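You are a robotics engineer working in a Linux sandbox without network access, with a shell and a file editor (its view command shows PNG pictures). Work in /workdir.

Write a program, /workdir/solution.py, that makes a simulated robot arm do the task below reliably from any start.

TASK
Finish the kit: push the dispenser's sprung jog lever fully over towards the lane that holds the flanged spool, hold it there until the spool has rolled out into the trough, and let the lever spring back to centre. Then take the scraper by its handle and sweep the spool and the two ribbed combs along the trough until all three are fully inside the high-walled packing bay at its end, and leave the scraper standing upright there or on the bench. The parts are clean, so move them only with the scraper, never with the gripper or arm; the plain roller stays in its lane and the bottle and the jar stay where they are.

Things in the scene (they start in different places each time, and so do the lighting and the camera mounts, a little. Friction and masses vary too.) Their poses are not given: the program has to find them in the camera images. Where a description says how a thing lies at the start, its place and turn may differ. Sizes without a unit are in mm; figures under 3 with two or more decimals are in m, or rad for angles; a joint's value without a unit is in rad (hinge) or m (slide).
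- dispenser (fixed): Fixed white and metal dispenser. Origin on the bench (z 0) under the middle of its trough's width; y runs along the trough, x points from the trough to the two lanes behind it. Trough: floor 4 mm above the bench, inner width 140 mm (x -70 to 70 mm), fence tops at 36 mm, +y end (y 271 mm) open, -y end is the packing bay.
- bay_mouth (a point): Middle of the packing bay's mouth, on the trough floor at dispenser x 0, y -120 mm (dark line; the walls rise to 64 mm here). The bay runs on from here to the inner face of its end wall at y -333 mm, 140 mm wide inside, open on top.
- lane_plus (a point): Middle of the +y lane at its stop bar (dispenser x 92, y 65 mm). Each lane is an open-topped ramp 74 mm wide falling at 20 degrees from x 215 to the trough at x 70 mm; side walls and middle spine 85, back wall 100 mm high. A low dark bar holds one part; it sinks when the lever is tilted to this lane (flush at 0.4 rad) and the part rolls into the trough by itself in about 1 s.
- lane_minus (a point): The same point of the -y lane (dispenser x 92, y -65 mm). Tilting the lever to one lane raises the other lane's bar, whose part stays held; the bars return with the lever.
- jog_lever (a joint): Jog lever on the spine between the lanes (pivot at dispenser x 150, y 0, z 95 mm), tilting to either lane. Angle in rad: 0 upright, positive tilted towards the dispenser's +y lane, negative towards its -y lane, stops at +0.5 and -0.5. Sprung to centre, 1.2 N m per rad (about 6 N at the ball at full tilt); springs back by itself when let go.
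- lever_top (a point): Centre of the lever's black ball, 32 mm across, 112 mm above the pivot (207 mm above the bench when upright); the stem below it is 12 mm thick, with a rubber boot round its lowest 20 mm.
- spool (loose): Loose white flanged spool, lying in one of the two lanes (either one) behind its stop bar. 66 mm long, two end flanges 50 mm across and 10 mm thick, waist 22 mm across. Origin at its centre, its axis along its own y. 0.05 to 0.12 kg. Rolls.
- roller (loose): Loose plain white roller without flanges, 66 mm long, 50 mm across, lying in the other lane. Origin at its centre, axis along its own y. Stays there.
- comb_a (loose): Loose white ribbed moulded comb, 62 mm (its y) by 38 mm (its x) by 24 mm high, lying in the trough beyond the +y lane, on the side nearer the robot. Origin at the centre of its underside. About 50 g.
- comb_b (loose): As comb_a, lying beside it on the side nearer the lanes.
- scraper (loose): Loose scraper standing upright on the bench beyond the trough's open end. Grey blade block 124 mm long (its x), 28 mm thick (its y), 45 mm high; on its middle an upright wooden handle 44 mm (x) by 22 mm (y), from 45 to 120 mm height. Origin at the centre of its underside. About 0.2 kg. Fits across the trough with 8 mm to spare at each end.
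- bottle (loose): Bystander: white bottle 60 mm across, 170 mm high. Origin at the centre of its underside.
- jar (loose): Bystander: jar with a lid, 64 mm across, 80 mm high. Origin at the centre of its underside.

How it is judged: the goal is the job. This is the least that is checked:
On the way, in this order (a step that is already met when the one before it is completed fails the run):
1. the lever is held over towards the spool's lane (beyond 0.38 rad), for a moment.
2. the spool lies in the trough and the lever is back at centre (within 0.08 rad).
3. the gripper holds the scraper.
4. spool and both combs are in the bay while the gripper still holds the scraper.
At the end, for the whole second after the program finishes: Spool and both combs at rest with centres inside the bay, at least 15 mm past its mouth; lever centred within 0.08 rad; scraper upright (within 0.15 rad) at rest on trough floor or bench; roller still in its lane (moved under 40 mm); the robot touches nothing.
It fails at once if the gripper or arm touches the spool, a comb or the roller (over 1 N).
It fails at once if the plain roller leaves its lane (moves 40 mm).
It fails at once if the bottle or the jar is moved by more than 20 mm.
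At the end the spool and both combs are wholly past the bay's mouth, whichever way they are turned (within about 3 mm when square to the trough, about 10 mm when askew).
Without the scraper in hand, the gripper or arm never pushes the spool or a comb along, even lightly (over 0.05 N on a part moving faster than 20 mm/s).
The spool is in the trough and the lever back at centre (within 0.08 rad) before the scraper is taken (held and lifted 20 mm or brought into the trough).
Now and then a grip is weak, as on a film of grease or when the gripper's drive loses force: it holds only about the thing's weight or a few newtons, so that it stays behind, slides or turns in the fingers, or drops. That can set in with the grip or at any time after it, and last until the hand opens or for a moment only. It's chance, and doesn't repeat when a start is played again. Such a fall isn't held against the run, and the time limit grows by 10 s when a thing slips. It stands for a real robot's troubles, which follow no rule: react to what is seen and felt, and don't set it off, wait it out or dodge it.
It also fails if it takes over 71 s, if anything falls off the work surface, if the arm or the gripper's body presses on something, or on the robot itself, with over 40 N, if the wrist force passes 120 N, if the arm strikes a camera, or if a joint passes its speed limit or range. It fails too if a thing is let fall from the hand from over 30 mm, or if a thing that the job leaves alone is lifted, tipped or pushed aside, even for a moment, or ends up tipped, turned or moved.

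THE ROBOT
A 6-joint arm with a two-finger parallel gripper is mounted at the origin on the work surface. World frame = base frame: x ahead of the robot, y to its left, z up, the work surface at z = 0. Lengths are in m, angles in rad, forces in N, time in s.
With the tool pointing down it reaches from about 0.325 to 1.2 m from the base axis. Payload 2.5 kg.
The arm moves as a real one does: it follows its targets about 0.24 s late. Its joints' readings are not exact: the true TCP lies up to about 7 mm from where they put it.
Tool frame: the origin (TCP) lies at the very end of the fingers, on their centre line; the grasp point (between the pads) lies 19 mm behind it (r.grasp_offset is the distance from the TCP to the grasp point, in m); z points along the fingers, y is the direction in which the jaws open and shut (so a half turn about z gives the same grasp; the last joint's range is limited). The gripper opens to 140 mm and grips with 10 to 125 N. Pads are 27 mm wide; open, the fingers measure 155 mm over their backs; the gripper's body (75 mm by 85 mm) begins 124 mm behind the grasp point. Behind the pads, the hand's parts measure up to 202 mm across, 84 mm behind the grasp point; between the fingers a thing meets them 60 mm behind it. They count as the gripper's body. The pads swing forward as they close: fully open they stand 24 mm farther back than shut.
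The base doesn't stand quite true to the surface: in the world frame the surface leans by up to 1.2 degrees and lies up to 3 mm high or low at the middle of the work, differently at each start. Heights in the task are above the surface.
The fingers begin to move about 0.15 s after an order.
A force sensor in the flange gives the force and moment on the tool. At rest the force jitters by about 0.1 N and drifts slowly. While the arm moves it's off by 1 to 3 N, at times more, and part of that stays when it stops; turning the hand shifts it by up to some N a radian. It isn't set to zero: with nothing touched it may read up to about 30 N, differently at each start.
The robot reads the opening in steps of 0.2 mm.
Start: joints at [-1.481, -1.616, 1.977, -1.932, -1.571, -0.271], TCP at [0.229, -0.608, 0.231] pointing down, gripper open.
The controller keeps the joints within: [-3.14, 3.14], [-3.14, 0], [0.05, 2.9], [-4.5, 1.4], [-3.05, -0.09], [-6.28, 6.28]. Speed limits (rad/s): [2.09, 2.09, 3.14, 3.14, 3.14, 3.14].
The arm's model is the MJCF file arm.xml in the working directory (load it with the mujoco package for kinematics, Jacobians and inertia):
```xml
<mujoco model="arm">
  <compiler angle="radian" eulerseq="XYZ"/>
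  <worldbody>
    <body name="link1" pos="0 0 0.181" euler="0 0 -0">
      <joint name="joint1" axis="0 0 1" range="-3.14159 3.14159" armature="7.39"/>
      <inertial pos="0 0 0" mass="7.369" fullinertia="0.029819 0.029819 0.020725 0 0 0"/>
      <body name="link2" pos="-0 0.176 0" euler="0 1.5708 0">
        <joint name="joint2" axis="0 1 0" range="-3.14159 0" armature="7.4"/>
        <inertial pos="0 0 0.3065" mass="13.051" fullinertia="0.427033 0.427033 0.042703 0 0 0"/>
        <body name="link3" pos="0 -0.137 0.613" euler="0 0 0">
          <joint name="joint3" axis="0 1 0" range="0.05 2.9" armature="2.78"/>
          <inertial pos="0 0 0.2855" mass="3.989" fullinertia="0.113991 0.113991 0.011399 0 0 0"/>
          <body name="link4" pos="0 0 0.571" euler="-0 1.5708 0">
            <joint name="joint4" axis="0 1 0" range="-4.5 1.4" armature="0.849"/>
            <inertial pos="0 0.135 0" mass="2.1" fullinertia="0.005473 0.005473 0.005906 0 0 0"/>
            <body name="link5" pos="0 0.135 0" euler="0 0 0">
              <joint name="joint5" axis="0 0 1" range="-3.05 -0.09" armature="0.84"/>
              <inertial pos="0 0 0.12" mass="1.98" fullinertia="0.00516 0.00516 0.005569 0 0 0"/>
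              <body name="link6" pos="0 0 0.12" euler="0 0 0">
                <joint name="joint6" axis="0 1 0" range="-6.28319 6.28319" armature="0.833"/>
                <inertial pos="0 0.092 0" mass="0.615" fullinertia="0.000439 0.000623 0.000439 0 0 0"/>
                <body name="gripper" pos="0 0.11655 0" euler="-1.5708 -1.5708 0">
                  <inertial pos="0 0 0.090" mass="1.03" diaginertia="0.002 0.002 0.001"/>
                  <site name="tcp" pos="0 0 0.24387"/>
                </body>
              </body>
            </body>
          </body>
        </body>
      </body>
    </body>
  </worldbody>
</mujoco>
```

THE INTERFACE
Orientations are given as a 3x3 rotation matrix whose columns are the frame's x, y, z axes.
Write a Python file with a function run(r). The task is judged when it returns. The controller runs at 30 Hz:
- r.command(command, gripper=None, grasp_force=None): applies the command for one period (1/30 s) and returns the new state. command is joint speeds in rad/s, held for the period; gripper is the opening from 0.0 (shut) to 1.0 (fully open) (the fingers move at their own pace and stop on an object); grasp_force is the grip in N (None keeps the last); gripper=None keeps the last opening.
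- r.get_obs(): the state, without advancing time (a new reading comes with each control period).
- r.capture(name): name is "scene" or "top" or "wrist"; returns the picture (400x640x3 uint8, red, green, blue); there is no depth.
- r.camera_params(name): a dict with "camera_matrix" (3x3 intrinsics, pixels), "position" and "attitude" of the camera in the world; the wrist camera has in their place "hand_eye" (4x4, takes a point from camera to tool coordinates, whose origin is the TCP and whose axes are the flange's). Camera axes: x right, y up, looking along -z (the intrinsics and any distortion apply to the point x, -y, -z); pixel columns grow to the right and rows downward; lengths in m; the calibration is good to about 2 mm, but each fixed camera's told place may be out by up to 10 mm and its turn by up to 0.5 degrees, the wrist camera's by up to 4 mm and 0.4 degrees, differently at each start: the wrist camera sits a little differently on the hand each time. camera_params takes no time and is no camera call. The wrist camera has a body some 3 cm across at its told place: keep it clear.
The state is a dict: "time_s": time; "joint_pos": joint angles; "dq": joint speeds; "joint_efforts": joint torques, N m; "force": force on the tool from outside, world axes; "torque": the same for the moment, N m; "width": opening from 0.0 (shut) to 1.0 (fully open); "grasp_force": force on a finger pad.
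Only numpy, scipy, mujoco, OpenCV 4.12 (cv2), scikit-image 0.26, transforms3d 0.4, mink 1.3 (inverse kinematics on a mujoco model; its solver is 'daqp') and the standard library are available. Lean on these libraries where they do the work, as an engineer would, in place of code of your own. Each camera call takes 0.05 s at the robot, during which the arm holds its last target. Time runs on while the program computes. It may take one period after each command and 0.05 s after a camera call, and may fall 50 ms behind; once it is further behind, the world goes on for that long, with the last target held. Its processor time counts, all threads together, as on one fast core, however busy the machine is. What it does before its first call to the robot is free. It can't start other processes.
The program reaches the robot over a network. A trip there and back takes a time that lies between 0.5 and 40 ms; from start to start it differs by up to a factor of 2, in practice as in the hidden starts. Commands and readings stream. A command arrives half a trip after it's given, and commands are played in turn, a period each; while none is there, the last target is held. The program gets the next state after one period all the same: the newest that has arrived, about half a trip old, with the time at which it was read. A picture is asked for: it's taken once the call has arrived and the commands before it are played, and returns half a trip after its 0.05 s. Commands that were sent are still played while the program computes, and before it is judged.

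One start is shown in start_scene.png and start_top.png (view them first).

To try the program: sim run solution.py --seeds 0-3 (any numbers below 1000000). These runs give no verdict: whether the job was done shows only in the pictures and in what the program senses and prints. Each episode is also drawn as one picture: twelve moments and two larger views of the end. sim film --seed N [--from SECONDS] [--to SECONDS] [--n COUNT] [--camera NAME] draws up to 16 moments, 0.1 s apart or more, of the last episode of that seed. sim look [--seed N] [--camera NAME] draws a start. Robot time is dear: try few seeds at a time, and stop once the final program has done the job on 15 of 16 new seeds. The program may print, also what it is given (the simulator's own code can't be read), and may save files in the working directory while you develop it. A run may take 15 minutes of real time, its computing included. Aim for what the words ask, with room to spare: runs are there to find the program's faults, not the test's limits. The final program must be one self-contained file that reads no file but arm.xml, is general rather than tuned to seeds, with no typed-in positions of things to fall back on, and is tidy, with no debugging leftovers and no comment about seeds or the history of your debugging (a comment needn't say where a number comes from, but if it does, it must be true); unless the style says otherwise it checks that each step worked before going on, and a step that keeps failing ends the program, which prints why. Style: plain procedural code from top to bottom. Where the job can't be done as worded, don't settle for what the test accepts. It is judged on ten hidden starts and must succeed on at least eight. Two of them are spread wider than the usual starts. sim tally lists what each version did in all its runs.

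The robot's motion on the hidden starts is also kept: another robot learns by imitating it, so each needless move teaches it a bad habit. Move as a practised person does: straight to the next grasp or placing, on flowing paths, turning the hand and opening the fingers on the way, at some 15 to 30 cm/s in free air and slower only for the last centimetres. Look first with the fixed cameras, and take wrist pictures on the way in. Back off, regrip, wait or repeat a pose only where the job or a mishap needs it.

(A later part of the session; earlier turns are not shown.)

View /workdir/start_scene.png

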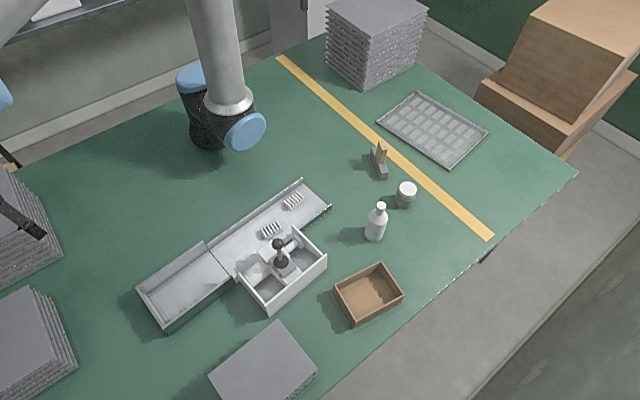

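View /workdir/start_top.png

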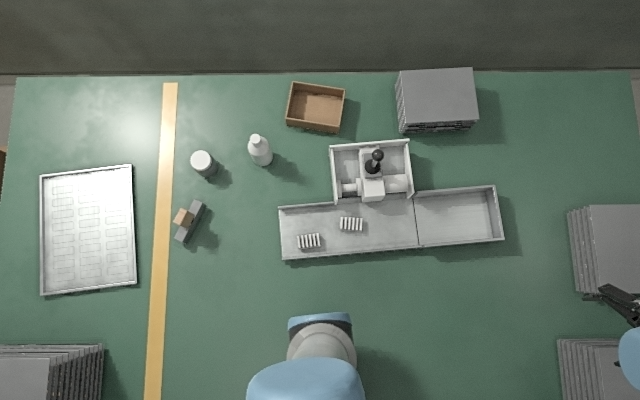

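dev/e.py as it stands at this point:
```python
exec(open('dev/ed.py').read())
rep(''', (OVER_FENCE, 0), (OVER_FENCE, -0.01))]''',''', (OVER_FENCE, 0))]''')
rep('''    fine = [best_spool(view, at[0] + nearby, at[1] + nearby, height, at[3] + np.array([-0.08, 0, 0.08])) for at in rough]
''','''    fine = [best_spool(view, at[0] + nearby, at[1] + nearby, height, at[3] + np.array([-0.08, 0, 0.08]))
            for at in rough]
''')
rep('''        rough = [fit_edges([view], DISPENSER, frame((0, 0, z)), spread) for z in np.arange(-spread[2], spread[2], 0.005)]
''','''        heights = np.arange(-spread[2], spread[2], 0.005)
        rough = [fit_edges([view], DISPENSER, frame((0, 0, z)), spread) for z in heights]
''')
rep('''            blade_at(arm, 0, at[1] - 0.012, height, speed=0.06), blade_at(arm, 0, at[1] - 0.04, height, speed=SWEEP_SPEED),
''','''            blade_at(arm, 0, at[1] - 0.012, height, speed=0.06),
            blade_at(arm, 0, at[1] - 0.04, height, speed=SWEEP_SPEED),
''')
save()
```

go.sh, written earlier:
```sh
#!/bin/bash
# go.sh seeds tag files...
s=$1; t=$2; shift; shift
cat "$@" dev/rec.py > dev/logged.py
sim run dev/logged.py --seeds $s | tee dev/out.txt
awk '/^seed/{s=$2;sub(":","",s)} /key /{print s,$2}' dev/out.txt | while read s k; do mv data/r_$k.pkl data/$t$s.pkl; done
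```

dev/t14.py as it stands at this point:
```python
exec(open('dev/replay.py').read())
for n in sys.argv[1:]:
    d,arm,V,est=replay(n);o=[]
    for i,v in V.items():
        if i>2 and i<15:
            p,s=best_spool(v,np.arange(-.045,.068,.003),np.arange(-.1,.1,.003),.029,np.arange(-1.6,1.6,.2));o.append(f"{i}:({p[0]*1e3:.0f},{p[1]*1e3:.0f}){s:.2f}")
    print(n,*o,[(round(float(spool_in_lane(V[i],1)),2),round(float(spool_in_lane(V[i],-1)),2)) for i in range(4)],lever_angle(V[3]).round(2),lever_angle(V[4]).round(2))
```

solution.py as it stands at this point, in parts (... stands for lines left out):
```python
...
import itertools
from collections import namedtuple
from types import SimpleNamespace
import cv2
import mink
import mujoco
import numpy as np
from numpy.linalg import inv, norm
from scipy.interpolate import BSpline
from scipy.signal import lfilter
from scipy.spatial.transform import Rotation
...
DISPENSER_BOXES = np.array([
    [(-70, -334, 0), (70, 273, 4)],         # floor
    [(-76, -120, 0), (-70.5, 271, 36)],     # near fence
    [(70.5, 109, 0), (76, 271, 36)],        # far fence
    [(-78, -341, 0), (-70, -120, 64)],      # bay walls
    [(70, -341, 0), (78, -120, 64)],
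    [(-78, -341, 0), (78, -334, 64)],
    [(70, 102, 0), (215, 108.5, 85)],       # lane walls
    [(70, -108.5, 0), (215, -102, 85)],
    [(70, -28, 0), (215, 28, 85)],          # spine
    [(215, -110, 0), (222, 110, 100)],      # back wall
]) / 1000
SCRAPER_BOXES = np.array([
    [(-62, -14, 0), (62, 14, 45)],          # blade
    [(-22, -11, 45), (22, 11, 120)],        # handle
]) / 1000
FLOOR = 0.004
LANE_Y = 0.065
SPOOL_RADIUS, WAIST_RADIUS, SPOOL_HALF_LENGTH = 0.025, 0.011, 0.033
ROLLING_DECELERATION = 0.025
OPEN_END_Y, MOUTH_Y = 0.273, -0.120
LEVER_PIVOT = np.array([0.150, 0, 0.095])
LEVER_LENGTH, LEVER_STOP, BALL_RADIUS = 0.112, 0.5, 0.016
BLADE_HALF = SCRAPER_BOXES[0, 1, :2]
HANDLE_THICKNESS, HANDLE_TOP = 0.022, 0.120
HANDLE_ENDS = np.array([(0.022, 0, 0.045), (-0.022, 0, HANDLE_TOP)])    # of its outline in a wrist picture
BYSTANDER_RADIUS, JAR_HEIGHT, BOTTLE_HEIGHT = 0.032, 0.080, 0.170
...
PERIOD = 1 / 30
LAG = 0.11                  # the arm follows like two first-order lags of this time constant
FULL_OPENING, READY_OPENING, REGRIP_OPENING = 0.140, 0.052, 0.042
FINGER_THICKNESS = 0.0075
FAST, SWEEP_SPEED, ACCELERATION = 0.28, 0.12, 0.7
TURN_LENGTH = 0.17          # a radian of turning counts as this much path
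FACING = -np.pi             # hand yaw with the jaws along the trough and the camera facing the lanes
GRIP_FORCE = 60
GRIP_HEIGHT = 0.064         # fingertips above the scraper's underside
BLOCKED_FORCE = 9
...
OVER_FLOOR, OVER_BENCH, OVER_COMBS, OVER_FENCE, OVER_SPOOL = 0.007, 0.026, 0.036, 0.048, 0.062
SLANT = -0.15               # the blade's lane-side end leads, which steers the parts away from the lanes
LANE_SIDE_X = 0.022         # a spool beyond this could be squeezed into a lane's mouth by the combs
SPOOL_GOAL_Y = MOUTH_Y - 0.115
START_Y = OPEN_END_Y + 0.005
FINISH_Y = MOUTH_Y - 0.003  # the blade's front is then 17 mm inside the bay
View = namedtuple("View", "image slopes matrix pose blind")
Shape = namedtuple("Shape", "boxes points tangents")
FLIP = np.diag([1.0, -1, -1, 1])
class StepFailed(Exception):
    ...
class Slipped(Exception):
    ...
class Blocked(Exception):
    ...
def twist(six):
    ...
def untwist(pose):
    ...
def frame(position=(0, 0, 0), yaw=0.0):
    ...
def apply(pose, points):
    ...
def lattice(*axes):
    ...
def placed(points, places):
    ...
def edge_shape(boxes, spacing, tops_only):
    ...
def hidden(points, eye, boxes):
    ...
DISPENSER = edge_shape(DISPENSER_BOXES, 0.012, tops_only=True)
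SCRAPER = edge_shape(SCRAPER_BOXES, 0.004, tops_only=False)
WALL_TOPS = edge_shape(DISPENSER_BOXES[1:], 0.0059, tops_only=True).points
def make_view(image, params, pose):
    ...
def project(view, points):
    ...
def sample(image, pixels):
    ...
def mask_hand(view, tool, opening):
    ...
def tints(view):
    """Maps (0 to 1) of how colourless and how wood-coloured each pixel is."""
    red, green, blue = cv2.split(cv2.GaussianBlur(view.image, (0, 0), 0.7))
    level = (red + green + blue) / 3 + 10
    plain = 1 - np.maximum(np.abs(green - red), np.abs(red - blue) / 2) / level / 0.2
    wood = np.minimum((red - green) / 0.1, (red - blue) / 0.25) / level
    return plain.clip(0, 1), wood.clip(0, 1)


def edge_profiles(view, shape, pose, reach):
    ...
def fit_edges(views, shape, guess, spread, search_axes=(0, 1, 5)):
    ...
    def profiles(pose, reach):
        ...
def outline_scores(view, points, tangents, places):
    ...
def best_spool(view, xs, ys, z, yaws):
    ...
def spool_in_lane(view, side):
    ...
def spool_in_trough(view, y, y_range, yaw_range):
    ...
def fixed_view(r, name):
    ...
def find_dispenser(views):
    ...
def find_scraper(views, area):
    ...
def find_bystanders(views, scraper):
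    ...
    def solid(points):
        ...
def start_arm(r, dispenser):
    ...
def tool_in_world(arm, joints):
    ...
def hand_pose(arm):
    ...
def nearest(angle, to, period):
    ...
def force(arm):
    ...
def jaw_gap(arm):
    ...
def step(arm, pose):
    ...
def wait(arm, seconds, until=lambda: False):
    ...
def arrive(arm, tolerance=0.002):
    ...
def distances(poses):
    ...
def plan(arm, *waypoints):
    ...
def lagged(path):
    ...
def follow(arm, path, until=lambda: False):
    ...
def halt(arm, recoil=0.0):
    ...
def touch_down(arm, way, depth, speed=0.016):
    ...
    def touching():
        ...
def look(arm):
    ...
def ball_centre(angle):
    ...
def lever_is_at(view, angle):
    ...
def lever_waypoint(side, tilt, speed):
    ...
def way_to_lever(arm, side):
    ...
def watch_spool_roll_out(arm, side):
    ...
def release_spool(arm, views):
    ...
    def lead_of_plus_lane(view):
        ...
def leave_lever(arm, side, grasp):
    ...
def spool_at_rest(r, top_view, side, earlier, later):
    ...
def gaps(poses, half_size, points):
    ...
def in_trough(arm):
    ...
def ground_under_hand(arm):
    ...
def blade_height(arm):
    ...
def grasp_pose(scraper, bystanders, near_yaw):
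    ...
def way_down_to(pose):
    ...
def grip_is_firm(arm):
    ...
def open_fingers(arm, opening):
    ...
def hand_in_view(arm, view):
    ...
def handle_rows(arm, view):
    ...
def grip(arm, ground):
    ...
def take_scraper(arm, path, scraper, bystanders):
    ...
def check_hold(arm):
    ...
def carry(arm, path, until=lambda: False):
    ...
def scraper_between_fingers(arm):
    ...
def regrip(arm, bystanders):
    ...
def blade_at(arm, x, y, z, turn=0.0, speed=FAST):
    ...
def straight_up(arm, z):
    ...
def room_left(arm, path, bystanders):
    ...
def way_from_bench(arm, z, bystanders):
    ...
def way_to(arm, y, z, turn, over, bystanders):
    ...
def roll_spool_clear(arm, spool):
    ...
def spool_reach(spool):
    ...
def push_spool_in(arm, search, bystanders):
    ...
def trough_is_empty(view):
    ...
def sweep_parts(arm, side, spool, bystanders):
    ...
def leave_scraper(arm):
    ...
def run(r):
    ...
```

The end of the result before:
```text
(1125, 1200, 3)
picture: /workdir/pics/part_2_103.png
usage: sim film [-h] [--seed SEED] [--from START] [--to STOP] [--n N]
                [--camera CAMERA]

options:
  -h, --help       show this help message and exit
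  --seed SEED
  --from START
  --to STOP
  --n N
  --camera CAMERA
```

```bash
cd /workdir; cat > dev/ends.py <<'EOF'
import cv2,sys,glob,os,numpy as np
ims=[]
for s in sys.argv[1:]:
    f=max(glob.glob(f'pics/film_*_{s}.png'),key=os.path.getmtime);a=cv2.imread(f)
    im=np.hstack([np.vstack([a[:225,:300],a[450:675,900:]]),a[675:]]);cv2.putText(im,s,(400,40),0,1,(0,0,255),2);ims.append(im)
cv2.imwrite('dev/m.png',np.vstack(ims))
EOF
python dev/ends.py 100 101 102; sim film --seed 103 --from 10 --to 14.5 --n 16 --camera wrist
```

View /workdir/dev/m.png

View /workdir/pics/part_3_103.png

```text
picture: /workdir/pics/part_3_103.png
```

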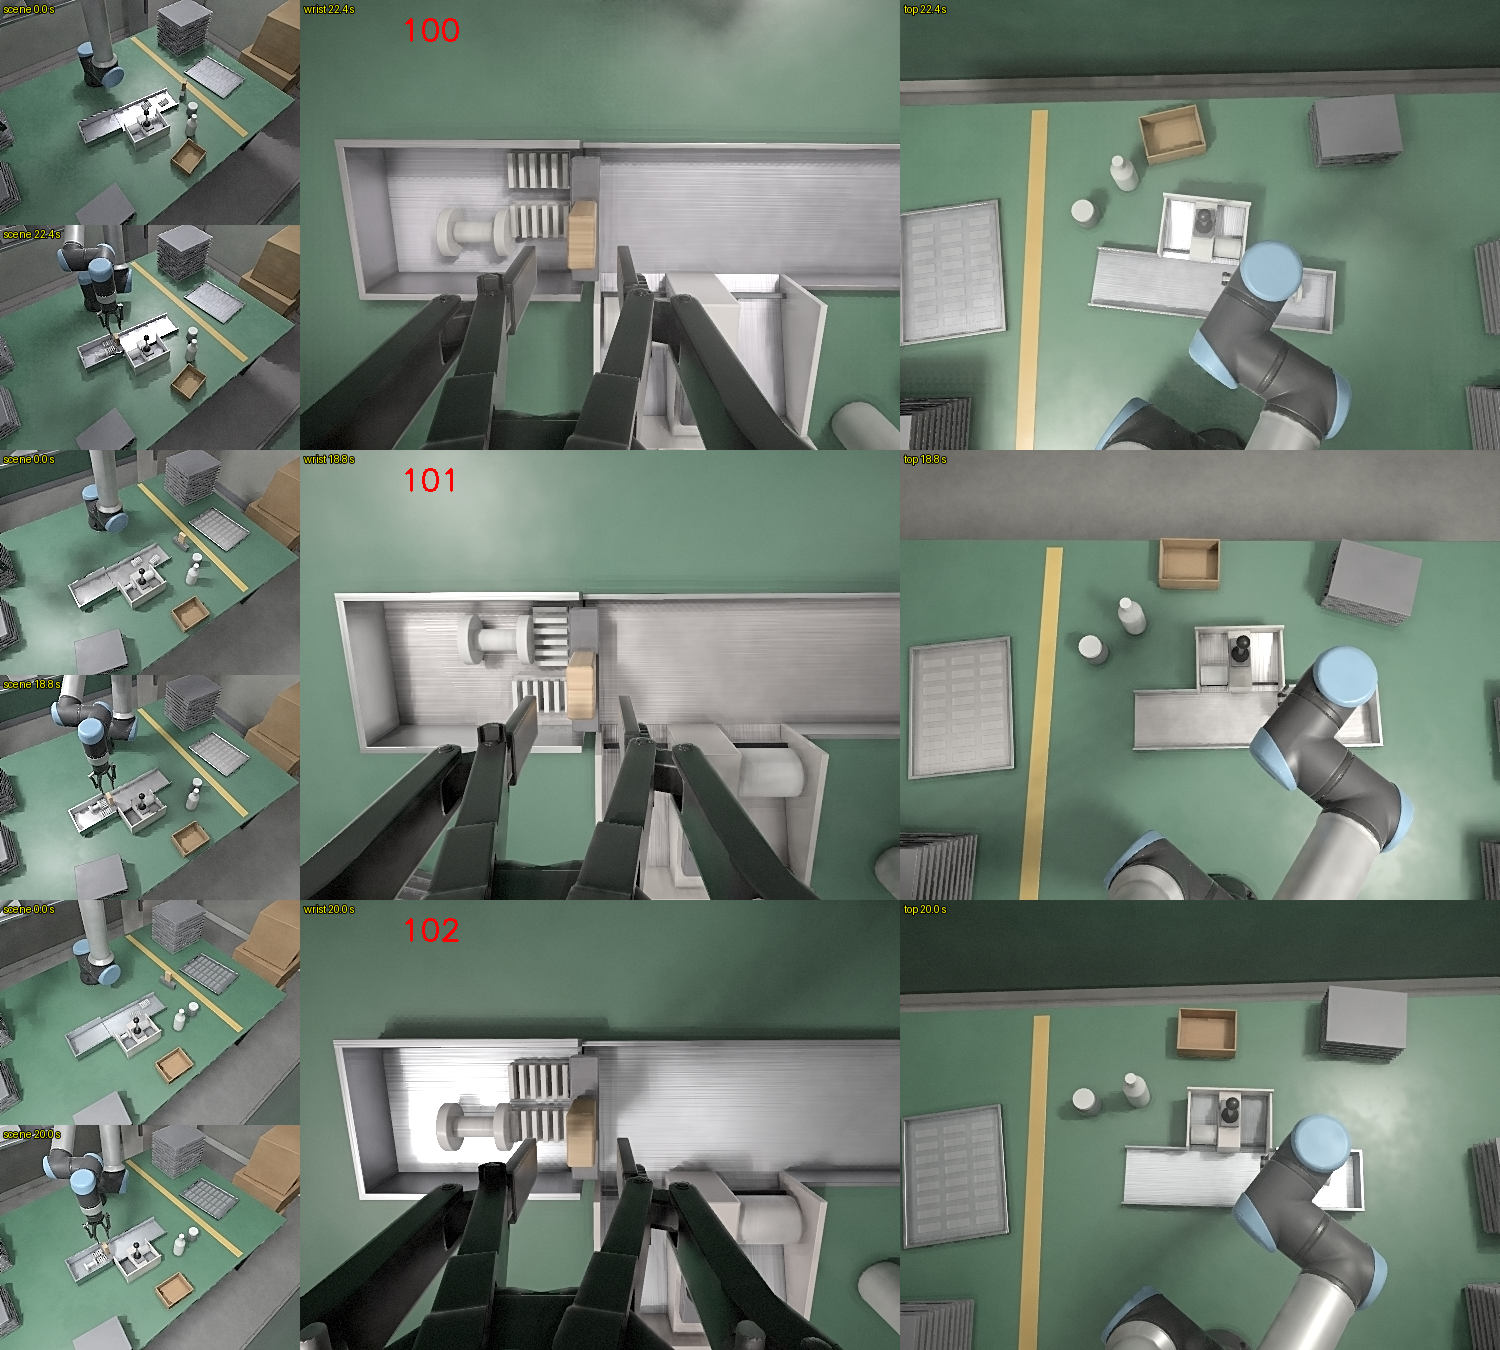

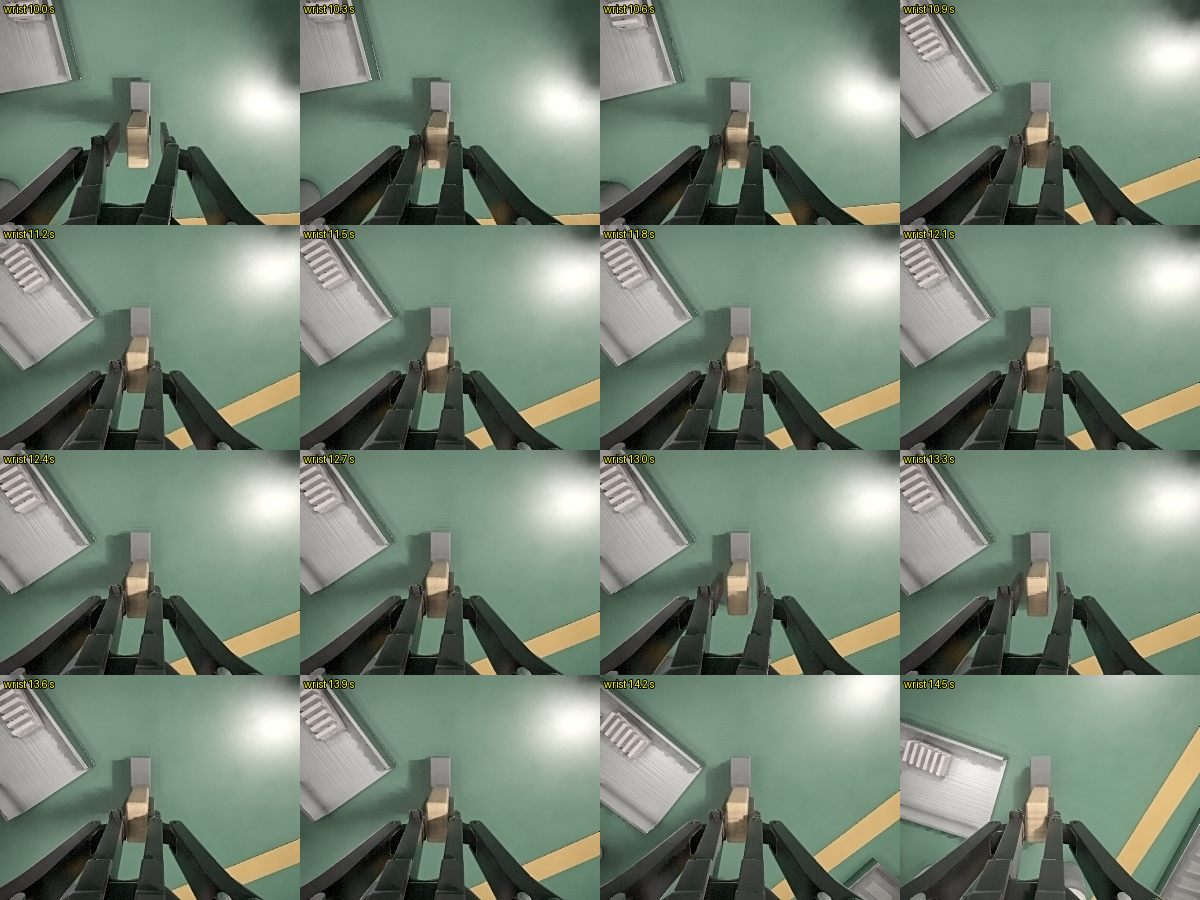

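```bash
cd /workdir; export OMP_NUM_THREADS=1; dev/go.sh 103 d dev/main.py | grep -v 'lane\|lever'; python - <<'EOF'
import pickle,numpy as np
for n in ['d103','jam10','ls7']:
    d=pickle.load(open(f'data/{n}.pkl','rb'))
    L=[(o['time_s'],o['grasp_force'],o['width']*140) for _,_,o,_ in d['log'] if o['time_s']>8]
    i=next(i for i,l in enumerate(L) if l[1]>5 and 18<l[2]<27)
    print(n,' '.join(f'{t:.2f}:{f:.0f}/{w:.1f}' for t,f,w in L[i-1:i+45]))
EOF
```

```text
seed 103: ran (21.66 s, 0.78 s of it while the program computed)
  peaks (forces smoothed over 0.04 s; joint_speed as a share of its limit): {'wrist_N': 23.69, 'joint_speed': 0.44}
  printed:
    0.5583 [0.11  0.445 0.08  0.2   0.2   0.17 ]
    t=3.32 look 0.81 [  4.7 -17.5   3.7   9.7 -27.4   1.8] hand [  130.  -123.   203. -3106.]
    t=5.33 look 0.92 [ 1.1  1.5 -0.2  0.2 -0.8 -0.8] hand [  151.    29.   179. -3142.]
      spool [ 0.017  0.068  0.029 -0.12 ] 0.48
    t=5.45 look 0.92 [ 0.5  0.5 -0.1  0.2 -0.7 -0.5] hand [  150.    29.   179. -3142.]
      spool [ 0.017  0.069  0.029 -0.08 ] 0.61
    t=6.31 look 0.89 [ 1.2  0.9 -1.   1.  -3.5 -2.1] hand [  135.   -37.   209. -3142.]
      spool [ 0.017  0.069  0.029 -0.08 ] 0.48
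    t=8.27 look 0.77 [-2.1 -1.2  0.9  2.6 -2.7 -0.7] hand [ -141.   322.   222. -1838.]
      scraper [-158.7  352.5   -1.    -0.9   -4.1 1404.3] 0.76 [-0.16   0.348  0.063 -1.727]
    t=9.82 look 0.97 [-0.5  1.4 -0.2 -0.3 -0.3  0.2] hand [ -159.   352.    64. -1737.]
      grip [  0.     -1.137 -63.565] [22.408 -2.785]
      way 0.026 0.07 [] 0.001826086544001384 0
    t=10.52 look 0.88 [ 0.2  1.7  0.7  0.6 -0.6  0.9] hand [ -114.   351.    88. -2132.]
      rows [-22.   0.]
      SLIP 10.5167 0.021327999999999996 58.39185655117035
    The scraper slipped; taking it again.
    t=11.14 look 0.90 [-0.1  0.4  0.7  1.2 -0.9 -0.1] hand [ -114.   351.    88. -2138.]
      regrip [-0.113  0.352  0.017] [-0.114  0.351  0.088 -2.138]
      touch False 5.649681453336941 [4.2 4.5 4.5 4.8]
    t=12.70 look 0.82 [-0.1  0.2  0.5  0.9 -0.6 -0. ] hand [ -115.   351.    69. -2132.]
      regrip [-0.114  0.351 -0.   ] [-0.115  0.351  0.069 -2.132]
    t=13.19 look 0.83 [-0.3  0.2  0.4  0.7 -0.6  0.1] hand [ -114.   351.    65. -2132.]
      grip [  0.     -0.71  -65.054] [ 0.343 -3.031]
      way 0.026 0.07 [] 0.0018266737255757714 0
    t=13.88 look 0.91 [ 0.6  0.8 -0.  -0.4  0.3  1. ] hand [  -73.   350.    90. -2499.]
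      rows [-1.  0.]
    t=14.57 look 0.89 [ 0.9  0.4 -0.9 -0.8  0.6  0.4] hand [   -2.   308.    79. -3127.]
      rows [-2.  1.]
    t=15.93 look 0.88 [ 0.4 -0.5  0.5  0.5 -0.  -0. ] hand [    0.   139.    72. -3288.]
      rows [-2.  3.]
    t=17.29 look 0.86 [ 0.3 -0.7  0.2  1.3 -0.6 -0.2] hand [    0.   -16.    72. -3280.]
      rows [-2.  3.]
    t=18.55 look 0.80 [-0.1 -1.4  0.7  0.3 -0.2 -1.2] hand [   -0.  -121.    72. -3145.]
      rows [-2.  3.]
      ribs 0.0102004465
      touch True 2.214705595163888 [ 4.6  4.5  4.9 13.9]
    t=20.31 look 0.79 [-0.3 -1.   0.1  1.6 -0.4 -0.2] hand [    0.  -119.   160. -3142.]
      standing 0.8656716417910447
    Done: the spool and both combs are in the bay, and the scraper stands at its mouth.
    key 73b9d2
seed 103 drawn, picture: /workdir/pics/film_48_103.png
1 run
d103 9.73:0/27.5 9.77:58/21.3 9.86:60/21.3 9.89:60/21.3 9.93:59/21.3 9.96:58/21.3 9.99:58/21.3 10.03:58/21.3 10.06:58/21.3 10.09:58/21.3 10.12:58/21.3 10.16:58/21.3 10.19:58/21.3 10.22:58/21.3 10.26:58/21.3 10.29:58/21.3 10.32:58/21.3 10.36:58/21.3 10.39:58/21.3 10.43:58/21.3 10.46:58/21.3 10.55:58/21.3 10.58:58/21.3 10.62:58/21.3 10.65:58/21.3 10.68:58/21.3 10.72:58/21.3 10.75:58/21.3 10.78:58/21.3 10.82:58/21.3 10.85:58/21.3 10.88:58/21.3 10.92:58/21.3 10.95:58/21.3 10.98:58/21.3 11.02:58/21.3 11.05:58/21.3 11.08:58/21.3 11.18:58/21.3 11.21:58/21.3 11.24:58/21.3 11.28:58/21.3 11.31:58/21.3 11.34:58/21.3 11.38:58/21.3 11.41:58/21.3
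jam10 9.20:0/27.5 9.23:56/20.3 9.38:59/20.3 9.42:59/20.3 9.45:59/20.3 9.48:58/20.3 9.52:58/20.3 9.55:58/20.3 9.58:58/20.3 9.62:58/20.3 9.65:58/20.3 9.68:58/20.3 9.72:58/20.3 9.75:58/20.3 9.78:58/20.3 9.82:58/20.3 9.85:58/20.3 9.88:58/20.3 9.92:58/20.3 9.95:58/20.3 9.98:58/20.3 10.07:58/20.3 10.11:58/20.3 10.14:58/20.3 10.18:58/20.3 10.21:58/20.3 10.24:58/20.3 10.28:58/20.3 10.31:58/20.3 10.34:58/20.3 10.38:58/20.3 10.41:58/20.3 10.44:58/20.3 10.47:58/20.3 10.51:58/20.3 10.54:58/20.3 10.57:58/20.3 10.61:58/20.3 10.64:58/20.3 10.68:58/20.3 10.78:58/20.3 10.81:58/20.3 10.84:58/20.3 10.88:58/20.3 10.91:58/20.3 10.94:58/20.3
ls7 12.18:0/27.5 12.22:60/21.3 12.37:61/21.3 12.40:61/21.3 12.43:61/21.3 12.47:60/21.3 12.50:60/21.3 12.53:60/21.3 12.57:60/21.3 12.60:60/21.3 12.63:35/21.6 12.67:22/21.8 12.70:20/21.8 12.73:18/21.8 12.77:63/21.1 12.80:63/21.1 12.83:63/21.1 12.87:63/21.1 12.90:63/21.1 12.93:63/21.1 12.97:17/21.8 13.00:0/23.3 13.03:0/23.6 13.07:0/23.6 13.10:0/23.6 13.13:1/23.6 13.17:2/23.6 13.20:3/23.6 13.23:3/23.6 13.33:5/23.6 13.37:6/23.6 13.40:6/23.6 13.43:1/23.6 13.47:0/24.3 13.50:0/31.5 13.53:0/39.4 13.57:0/41.7 13.60:0/41.9 13.63:0/41.9 13.67:0/41.9 13.76:0/41.9 13.79:0/41.9 13.82:0/41.9 13.86:0/41.9 13.89:0/41.9 13.93:0/41.9
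```

```bash
cd /workdir; export OMP_NUM_THREADS=1; cat dev/util.py; cat > dev/t17.py <<'EOF'
exec(open('dev/replay.py').read())
d,arm,V,est=replay('d103');ims=[]
for i,v in V.items():
    p=d['pics'][i]
    if p['name']=='wrist' and p['after']['grasp_force']>20 and len(ims)<5:
        w=tints(v)[1];a=v.image[170:330,280:360].astype(np.uint8)[...,::-1];b=np.repeat((w[170:330,280:360,None]*255).astype(np.uint8),3,2)
        ims.append(cv2.resize(np.vstack([a,b]),None,fx=3,fy=3,interpolation=cv2.INTER_NEAREST))
        print(i,v.image[190:240:5,316].astype(int).tolist())
cv2.imwrite('dev/m.png',np.hstack(ims))
EOF
python dev/t17.py
```

View /workdir/dev/m.png

```text
import pickle,sys,time;sys.path.insert(0,'dev')
from mont import mont
np.set_printoptions(precision=1,suppress=True,linewidth=170)
_c=mink.Configuration(mujoco.MjModel.from_xml_path('arm.xml'))
def fk(q):
    _c.update(q);return _c.get_transform_frame_to_world('tcp','site').as_matrix()
def six(T): return np.r_[T[:3,3]*1000,np.degrees(Rotation.from_matrix(T[:3,:3]).as_euler('zyx'))[::-1]]
def load(n): return pickle.load(open(f'data/{n}.pkl','rb'))
def pview(d,i,back=.05):
    p=d['pics'][i]
    if p['name']!='wrist': return make_view(p['img'],d['cams'][p['name']]),None
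    a,b=p['before'],p['after'];q=b['joint_pos']+(a['joint_pos']-b['joint_pos'])*back/(b['time_s']-a['time_s'])
    T=fk(q);v=make_view(p['img'],d['cams']['wrist'],T);mask_hand(v,T,a['width']*.14);return v,T
def draw(v,items,s=2,crop=None):
    im=v.image[...,::-1].copy();im[v.blind>0,0]+=60
    im=cv2.resize(im.clip(0,255).astype(np.uint8),None,fx=s,fy=s,interpolation=cv2.INTER_CUBIC)
    for sh,T in items:
        P=sh.points[~hidden(sh.points,apply(np.linalg.inv(T),v.pose[:3,3]),sh.boxes)]
        for p in (project(v,apply(T,P))+.5)*s-.5: cv2.circle(im,tuple(int(x) for x in np.round(p).clip(-1e4,1e4)),1,(0,0,255),-1)
    if crop is not None:
        c=project(v,crop[0])*s;im=cv2.getRectSubPix(im,(crop[1],crop[1]),(float(c[0]),float(c[1])))
    return im
def fv(img,c):
    T=frame(c['position']);T[:3,:3]=c['attitude'];return make_view(img,c,T)
def cyl(h):
    a=np.linspace(0,6.28,30);P=np.vstack([np.c_[r*np.cos(a),r*np.sin(a),a*0+z] for r,z in((.032,0),(.032 if h<.1 else .014,h))]);return Shape(np.zeros((0,2,3)),P,P)
7 [[138, 135, 132], [129, 126, 123], [156, 149, 139], [177, 165, 147], [183, 171, 151], [190, 180, 158], [196, 186, 163], [203, 192, 169], [202, 186, 161], [167, 151, 127]]
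8 [[136, 133, 130], [126, 123, 119], [166, 156, 144], [189, 174, 154], [194, 179, 158], [195, 180, 159], [199, 186, 163], [208, 193, 169], [209, 190, 164], [192, 173, 147]]
9 [[134, 130, 127], [125, 122, 118], [163, 153, 141], [189, 174, 153], [192, 177, 155], [193, 179, 157], [194, 181, 158], [205, 190, 166], [207, 188, 162], [190, 170, 145]]
11 [[129, 126, 123], [122, 119, 116], [156, 148, 137], [184, 171, 151], [191, 178, 158], [186, 174, 152], [196, 183, 160], [198, 184, 161], [194, 176, 151], [183, 164, 139]]
12 [[140, 136, 133], [132, 128, 124], [172, 162, 149], [203, 187, 166], [206, 191, 168], [202, 187, 164], [204, 189, 165], [209, 193, 168], [203, 183, 156], [196, 175, 148]]
```

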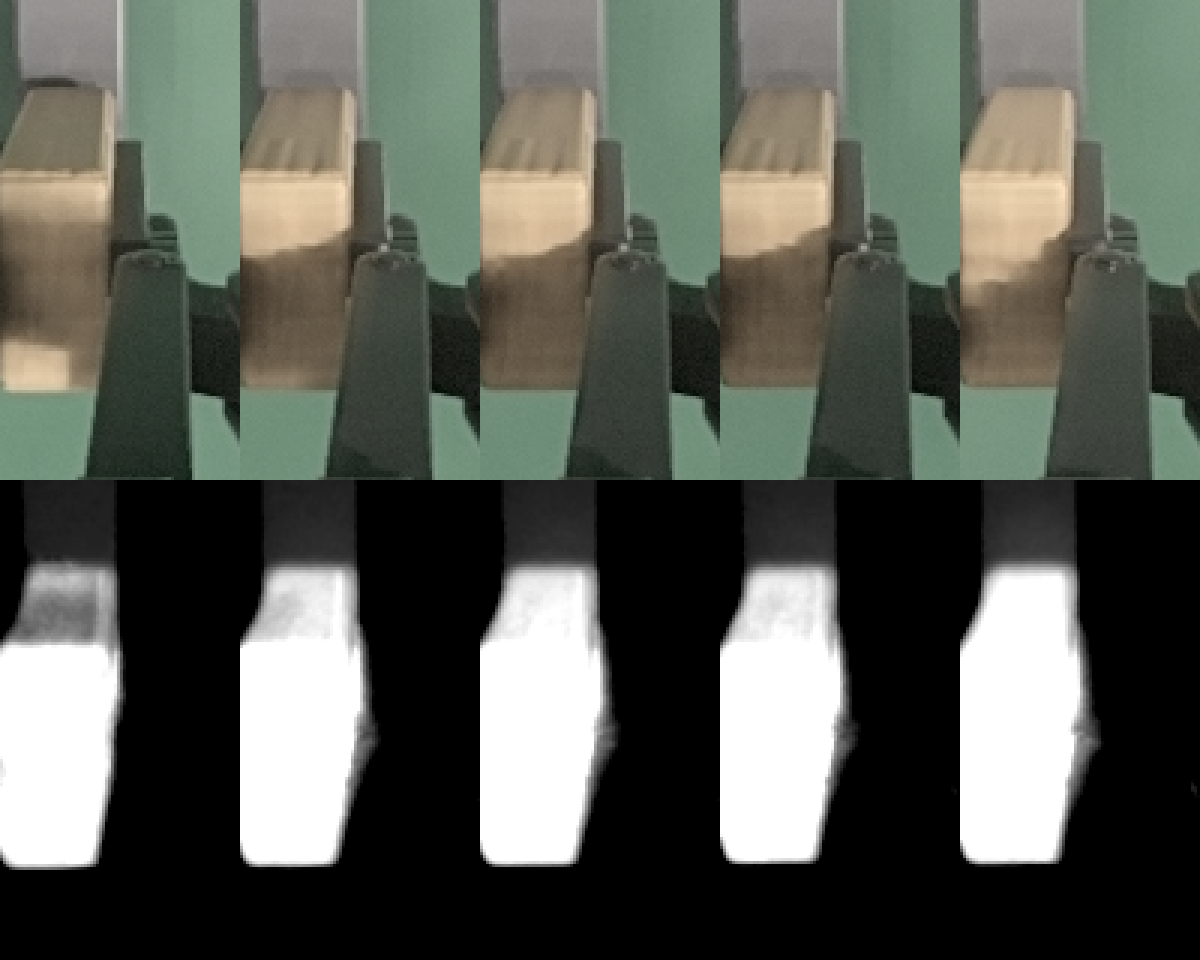

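```bash
cd /workdir; export OMP_NUM_THREADS=1; cat > dev/t18.py <<'EOF'
exec(open('dev/replay.py').read())
np.set_printoptions(precision=2)
for n in 'a11 a2 a8 b0 b10 b2 b4 b6 c1 c2 c5 c9 jam10 jam4 ls7 ls8 d103'.split():
    d=load(n);R=[]
    for p in d['pics']:
        if p['name']=='wrist' and p['after']['grasp_force']>40 and .13<p['after']['width']<.19:
            he=p['est'][1] if p.get('est') else np.array(d['cams']['wrist']['hand_eye'])
            v=make_view(p['img'],d['cams']['wrist'],FLIP@he)
            pts=np.array([(.035,0,.045),(.022,0,.06),(.022,0,.09),(.01,0,.12),(-.018,0,.12),(-.028,0,.12)])-(0,0,.064)
            c=sample(cv2.blur(v.image,(9,3)),project(v,pts)[None])[0];l=c.mean(1)+10
            R.append([(c[:,0]-c[:,2])/l,(c[:,0]-c[:,1])/l])
    if R:
        R=np.array(R);print(n,'rb min',R[:,0].min(0),'max',R[:,0].max(0),'rg min',R[:,1].min(0),'max',R[:,1].max(0))
EOF
python dev/t18.py
```

```text
a11 rb min [ 0.01  0.29  0.31  0.33  0.35 -0.08] max [ 0.01  0.29  0.31  0.33  0.35 -0.08] rg min [ 0.02  0.15  0.16  0.18  0.18 -0.2 ] max [ 0.02  0.15  0.16  0.18  0.18 -0.2 ]
a2 rb min [ 0.03  0.35  0.5   0.39  0.39 -0.05] max [ 0.03  0.35  0.5   0.39  0.39 -0.05] rg min [ 0.03  0.18  0.24  0.2   0.2  -0.2 ] max [ 0.03  0.18  0.24  0.2   0.2  -0.2 ]
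a8 rb min [ 0.01  0.27  0.29  0.34  0.31 -0.07] max [ 0.01  0.27  0.29  0.34  0.31 -0.07] rg min [ 0.01  0.14  0.15  0.18  0.16 -0.2 ] max [ 0.01  0.14  0.15  0.18  0.16 -0.2 ]
b0 rb min [ 0.01  0.21  0.24  0.36  0.17 -0.06] max [0.02 0.34 0.35 0.37 0.3  0.43] rg min [ 0.01  0.11  0.11  0.2   0.01 -0.19] max [0.02 0.19 0.2  0.21 0.17 0.11]
b10 rb min [ 0.04  0.3   0.27  0.39  0.26 -0.06] max [0.06 0.33 0.31 0.41 0.34 0.05] rg min [ 0.04  0.13  0.09  0.2   0.11 -0.19] max [0.05 0.15 0.14 0.22 0.17 0.02]
b2 rb min [ 0.03  0.28  0.35  0.36  0.39 -0.05] max [0.04 0.34 0.42 0.39 0.44 0.06] rg min [ 0.02  0.12  0.13  0.18  0.2  -0.2 ] max [0.03 0.17 0.2  0.2  0.23 0.04]
b4 rb min [ 0.02  0.32  0.35  0.34  0.3  -0.06] max [0.03 0.35 0.38 0.38 0.33 0.06] rg min [ 0.03  0.18  0.18  0.19  0.16 -0.19] max [0.04 0.19 0.19 0.21 0.17 0.04]
b6 rb min [ 0.02  0.25  0.29  0.31  0.34 -0.03] max [0.03 0.27 0.3  0.32 0.35 0.1 ] rg min [ 0.03  0.14  0.14  0.16  0.18 -0.16] max [0.03 0.15 0.16 0.17 0.19 0.09]
c1 rb min [ 0.02  0.29  0.3   0.31  0.31 -0.04] max [0.05 0.31 0.33 0.32 0.33 0.04] rg min [ 0.02  0.15  0.15  0.16  0.15 -0.19] max [0.03 0.15 0.16 0.16 0.16 0.02]
c2 rb min [ 0.03  0.35  0.34  0.35  0.36 -0.08] max [0.04 0.45 0.47 0.41 0.44 0.05] rg min [ 0.02  0.16  0.14  0.18  0.19 -0.23] max [0.03 0.2  0.22 0.21 0.23 0.03]
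c5 rb min [ 0.04  0.25  0.27  0.3   0.28 -0.08] max [0.05 0.28 0.3  0.31 0.3  0.04] rg min [ 0.03  0.12  0.12  0.15  0.13 -0.23] max [0.03 0.14 0.14 0.15 0.14 0.02]
c9 rb min [ 0.04  0.21  0.22  0.34  0.29 -0.06] max [0.06 0.26 0.25 0.35 0.36 0.54] rg min [ 0.03  0.1   0.1   0.18  0.15 -0.2 ] max [0.04 0.13 0.13 0.2  0.19 0.2 ]
jam10 rb min [ 0.04  0.14  0.32  0.34 -0.06 -0.06] max [0.06 0.32 0.37 0.38 0.36 0.06] rg min [ 0.04  0.08  0.13  0.17 -0.2  -0.19] max [0.05 0.14 0.15 0.19 0.18 0.03]
jam4 rb min [ 0.02  0.32  0.34  0.34  0.3  -0.06] max [0.03 0.37 0.39 0.37 0.32 0.06] rg min [ 0.03  0.18  0.18  0.19  0.16 -0.2 ] max [0.04 0.19 0.2  0.2  0.17 0.05]
ls7 rb min [-0.    0.32  0.36  0.3   0.31 -0.06] max [0.01 0.41 0.39 0.38 0.34 0.06] rg min [-0.01  0.14  0.14  0.15  0.16 -0.16] max [-0.    0.2   0.17  0.19  0.17  0.01]
ls8 rb min [ 0.01  0.25  0.26  0.33  0.29 -0.07] max [0.01 0.27 0.29 0.36 0.32 0.06] rg min [ 0.01  0.13  0.13  0.18  0.16 -0.2 ] max [0.01 0.14 0.15 0.19 0.17 0.01]
d103 rb min [ 0.03  0.2   0.19  0.3   0.27 -0.08] max [0.06 0.27 0.28 0.32 0.29 0.08] rg min [ 0.02  0.07  0.04  0.13  0.11 -0.24] max [0.04 0.12 0.12 0.14 0.12 0.02]
```

```bash
cd /workdir; export OMP_NUM_THREADS=1; cat > dev/t19.py <<'EOF'
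exec(open('dev/replay.py').read())
import glob
for n in 'a11 a2 a3 a6 a8 b0 b10 b2 b4 b6 c1 c2 c5 c9 jam10 jam4 ls7 ls8 d103 st20 st21 st22 st23'.split():
    d=load(n);R=[]
    try:
        r=Fake(d);D,V=find_dispenser([fixed_view(r,'top'),fixed_view(r,'scene')])
        S=six(find_scraper(V,lattice(np.arange(-0.45, 0.45, 0.005), np.arange(0.2, 0.85, 0.005), [0.0])[:, :, 0]))
    except Exception as e: print(n,repr(e));continue
    for p in d['pics']:
        if p['name']=='wrist' and p['after']['grasp_force']>40 and .13<p['after']['width']<.19:
            he=p['est'][1] if p.get('est') else np.array(d['cams']['wrist']['hand_eye'])
            v=make_view(p['img'],d['cams']['wrist'],FLIP@he)
            x=handle_rows(SimpleNamespace(hand_eye=he,scraper_offset=np.array([0,0,-.064])),v);R.append(None if x is None else '%d-%d'%tuple(x))
    print(n,S[[0,1,5]],*R[:14])
EOF
python dev/t19.py >/tmp/a; cat > dev/e.py <<'EOF'
exec(open('dev/ed.py').read())
rep('''    wood = np.minimum((red - green) / 0.1, (red - blue) / 0.25) / level
''','''    wood = np.minimum(0.5 + (red - green) / level / 0.1, (red - blue) / level / 0.25)
''')
save()
EOF
python dev/e.py; python dev/t19.py >/tmp/b; paste -d'\n' /tmp/a /tmp/b
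```

```text
a11 [-129.8  325.4   31.1] 204-306
a11 [-129.8  325.4   31.1] 204-307
a2 [-220.3  563.8  174.3] 196-302
a2 [-220.3  563.8  174.3] 196-303
a3 [-22.7 606.1 127.5]
a3 [-22.7 606.1 127.5]
a6 [-143.4  399.5  137.6] 197-303
a6 [-143.4  399.5  137.6] 197-304
a8 [ -7.1 454.6  43.6] 197-300
a8 [ -7.1 454.6  43.6] 197-301
b0 [-107.7  458.8   47.9] 196-296 195-296 195-296 195-296 195-296 195-296 195-296 195-297 195-297 195-296 195-297 195-297 195-297
b0 [-107.7  458.8   47.9] 196-297 195-296 195-296 195-296 195-296 195-297 195-296 195-297 195-297 195-296 195-297 195-297 195-297
b10 [ 70.4 505.7  88.9] 196-296 195-296 195-296 195-296 195-297 195-297 195-296 195-297 195-297 195-296 195-298 195-298 195-297
b10 [ 70.4 505.7  88.9] 196-297 195-297 195-297 195-297 195-297 195-298 195-297 195-297 195-297 195-297 195-298 195-298 195-298
b2 [-220.3  563.8  174.3] 196-303 197-303 197-303 197-303 197-303 197-305 197-304 197-305 197-305 197-304 197-305 197-305 197-304 197-305
b2 [-220.3  563.8  174.3] 196-304 197-304 197-304 197-304 197-304 197-305 197-304 197-305 197-305 197-304 197-305 197-305 197-304 197-305
b4 [-107.1  346.3  171.7] 197-300 197-300 197-301 197-301 197-301 197-301 197-300 197-301 197-301 197-300 197-301 197-301 197-301
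b4 [-107.   346.4  171.7] 197-301 197-301 197-301 197-302 197-301 197-302 197-301 197-301 197-301 197-301 197-301 197-301 197-302
b6 [-143.4  399.5  137.6] 197-304 196-305 196-307 196-305
b6 [-143.4  399.5  137.6] 197-305 196-305 196-307 196-306
c1 [ 36.6 406.7 154.6] 194-300 195-300 195-300 195-299 195-300
c1 [ 36.6 406.7 154.6] 194-300 195-301 195-300 195-299 195-300
c2 [-220.3  563.8  174.3] 194-300 194-300 195-300 195-300 195-301 195-302
c2 [-220.3  563.8  174.3] 194-301 194-301 195-301 195-301 195-301 195-302
c5 [  3.5 387.9 124.1] 194-297 195-296 195-297 195-297 195-297 195-298
c5 [  3.5 387.9 124.1] 194-298 195-297 195-297 195-297 195-297 195-299
c9 [ 69.8 441.5  52.6] 193-319 194-294 194-295 194-295 194-295
c9 [ 69.8 441.5  52.6] 193-320 194-295 194-295 194-295 194-295
jam10 [ 70.4 505.7  88.9] 188-280 190-280 189-279 189-279 189-279 189-279 188-276 198-301 198-301 198-302 198-301 198-302 199-302 198-302
jam10 [ 70.4 505.7  88.9] 188-280 190-280 189-279 189-279 189-279 189-279 188-276 198-301 198-301 198-302 198-301 198-302 199-302 198-302
jam4 [-107.   346.3   -8.1] 195-298 195-298 195-298 195-298 195-299 195-300 195-300 195-299 195-299 195-299 195-299 195-299 195-299 195-300
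jam4 [-107.   346.3   -8.1] 195-299 195-299 195-299 195-299 195-299 195-300 195-300 195-299 195-299 195-299 195-300 195-299 195-299 195-300
ls7 [-153.7  411.8    4.6] 194-297 197-301 197-301 197-301 197-301 197-301 197-303 197-302 197-301 197-303 197-301 197-301 197-303 197-302
ls7 [-153.7  411.8    4.6] 194-297 197-301 197-302 197-301 197-302 197-301 197-303 197-302 197-301 197-303 197-301 197-301 197-303 197-302
ls8 [ -7.1 454.6  43.6] 197-301 197-301 198-301 198-299 198-300 198-299
ls8 [ -7.1 454.6  43.6] 197-302 197-301 198-301 198-299 198-300 198-300
d103 [-159.5  348.1   81. ] 220-298 198-298 198-297 198-297 197-297 196-298 196-300 196-301 196-300
d103 [-159.5  348.    81. ] 197-299 198-299 198-298 198-297 197-298 196-299 196-300 196-301 196-300
st20 [-17.4 564.9  41.2]
st20 [-16.4 563.9  40.4]
st21 [-146.6  202.8  112.5]
st21 [-146.6  202.8  112.5]
st22 [ 16.9 603.1 168.3]
st22 [ 17.  603.  168.4]
st23 [ 37.3 421.2 126. ]
st23 [ 37.3 421.2 126. ]
```

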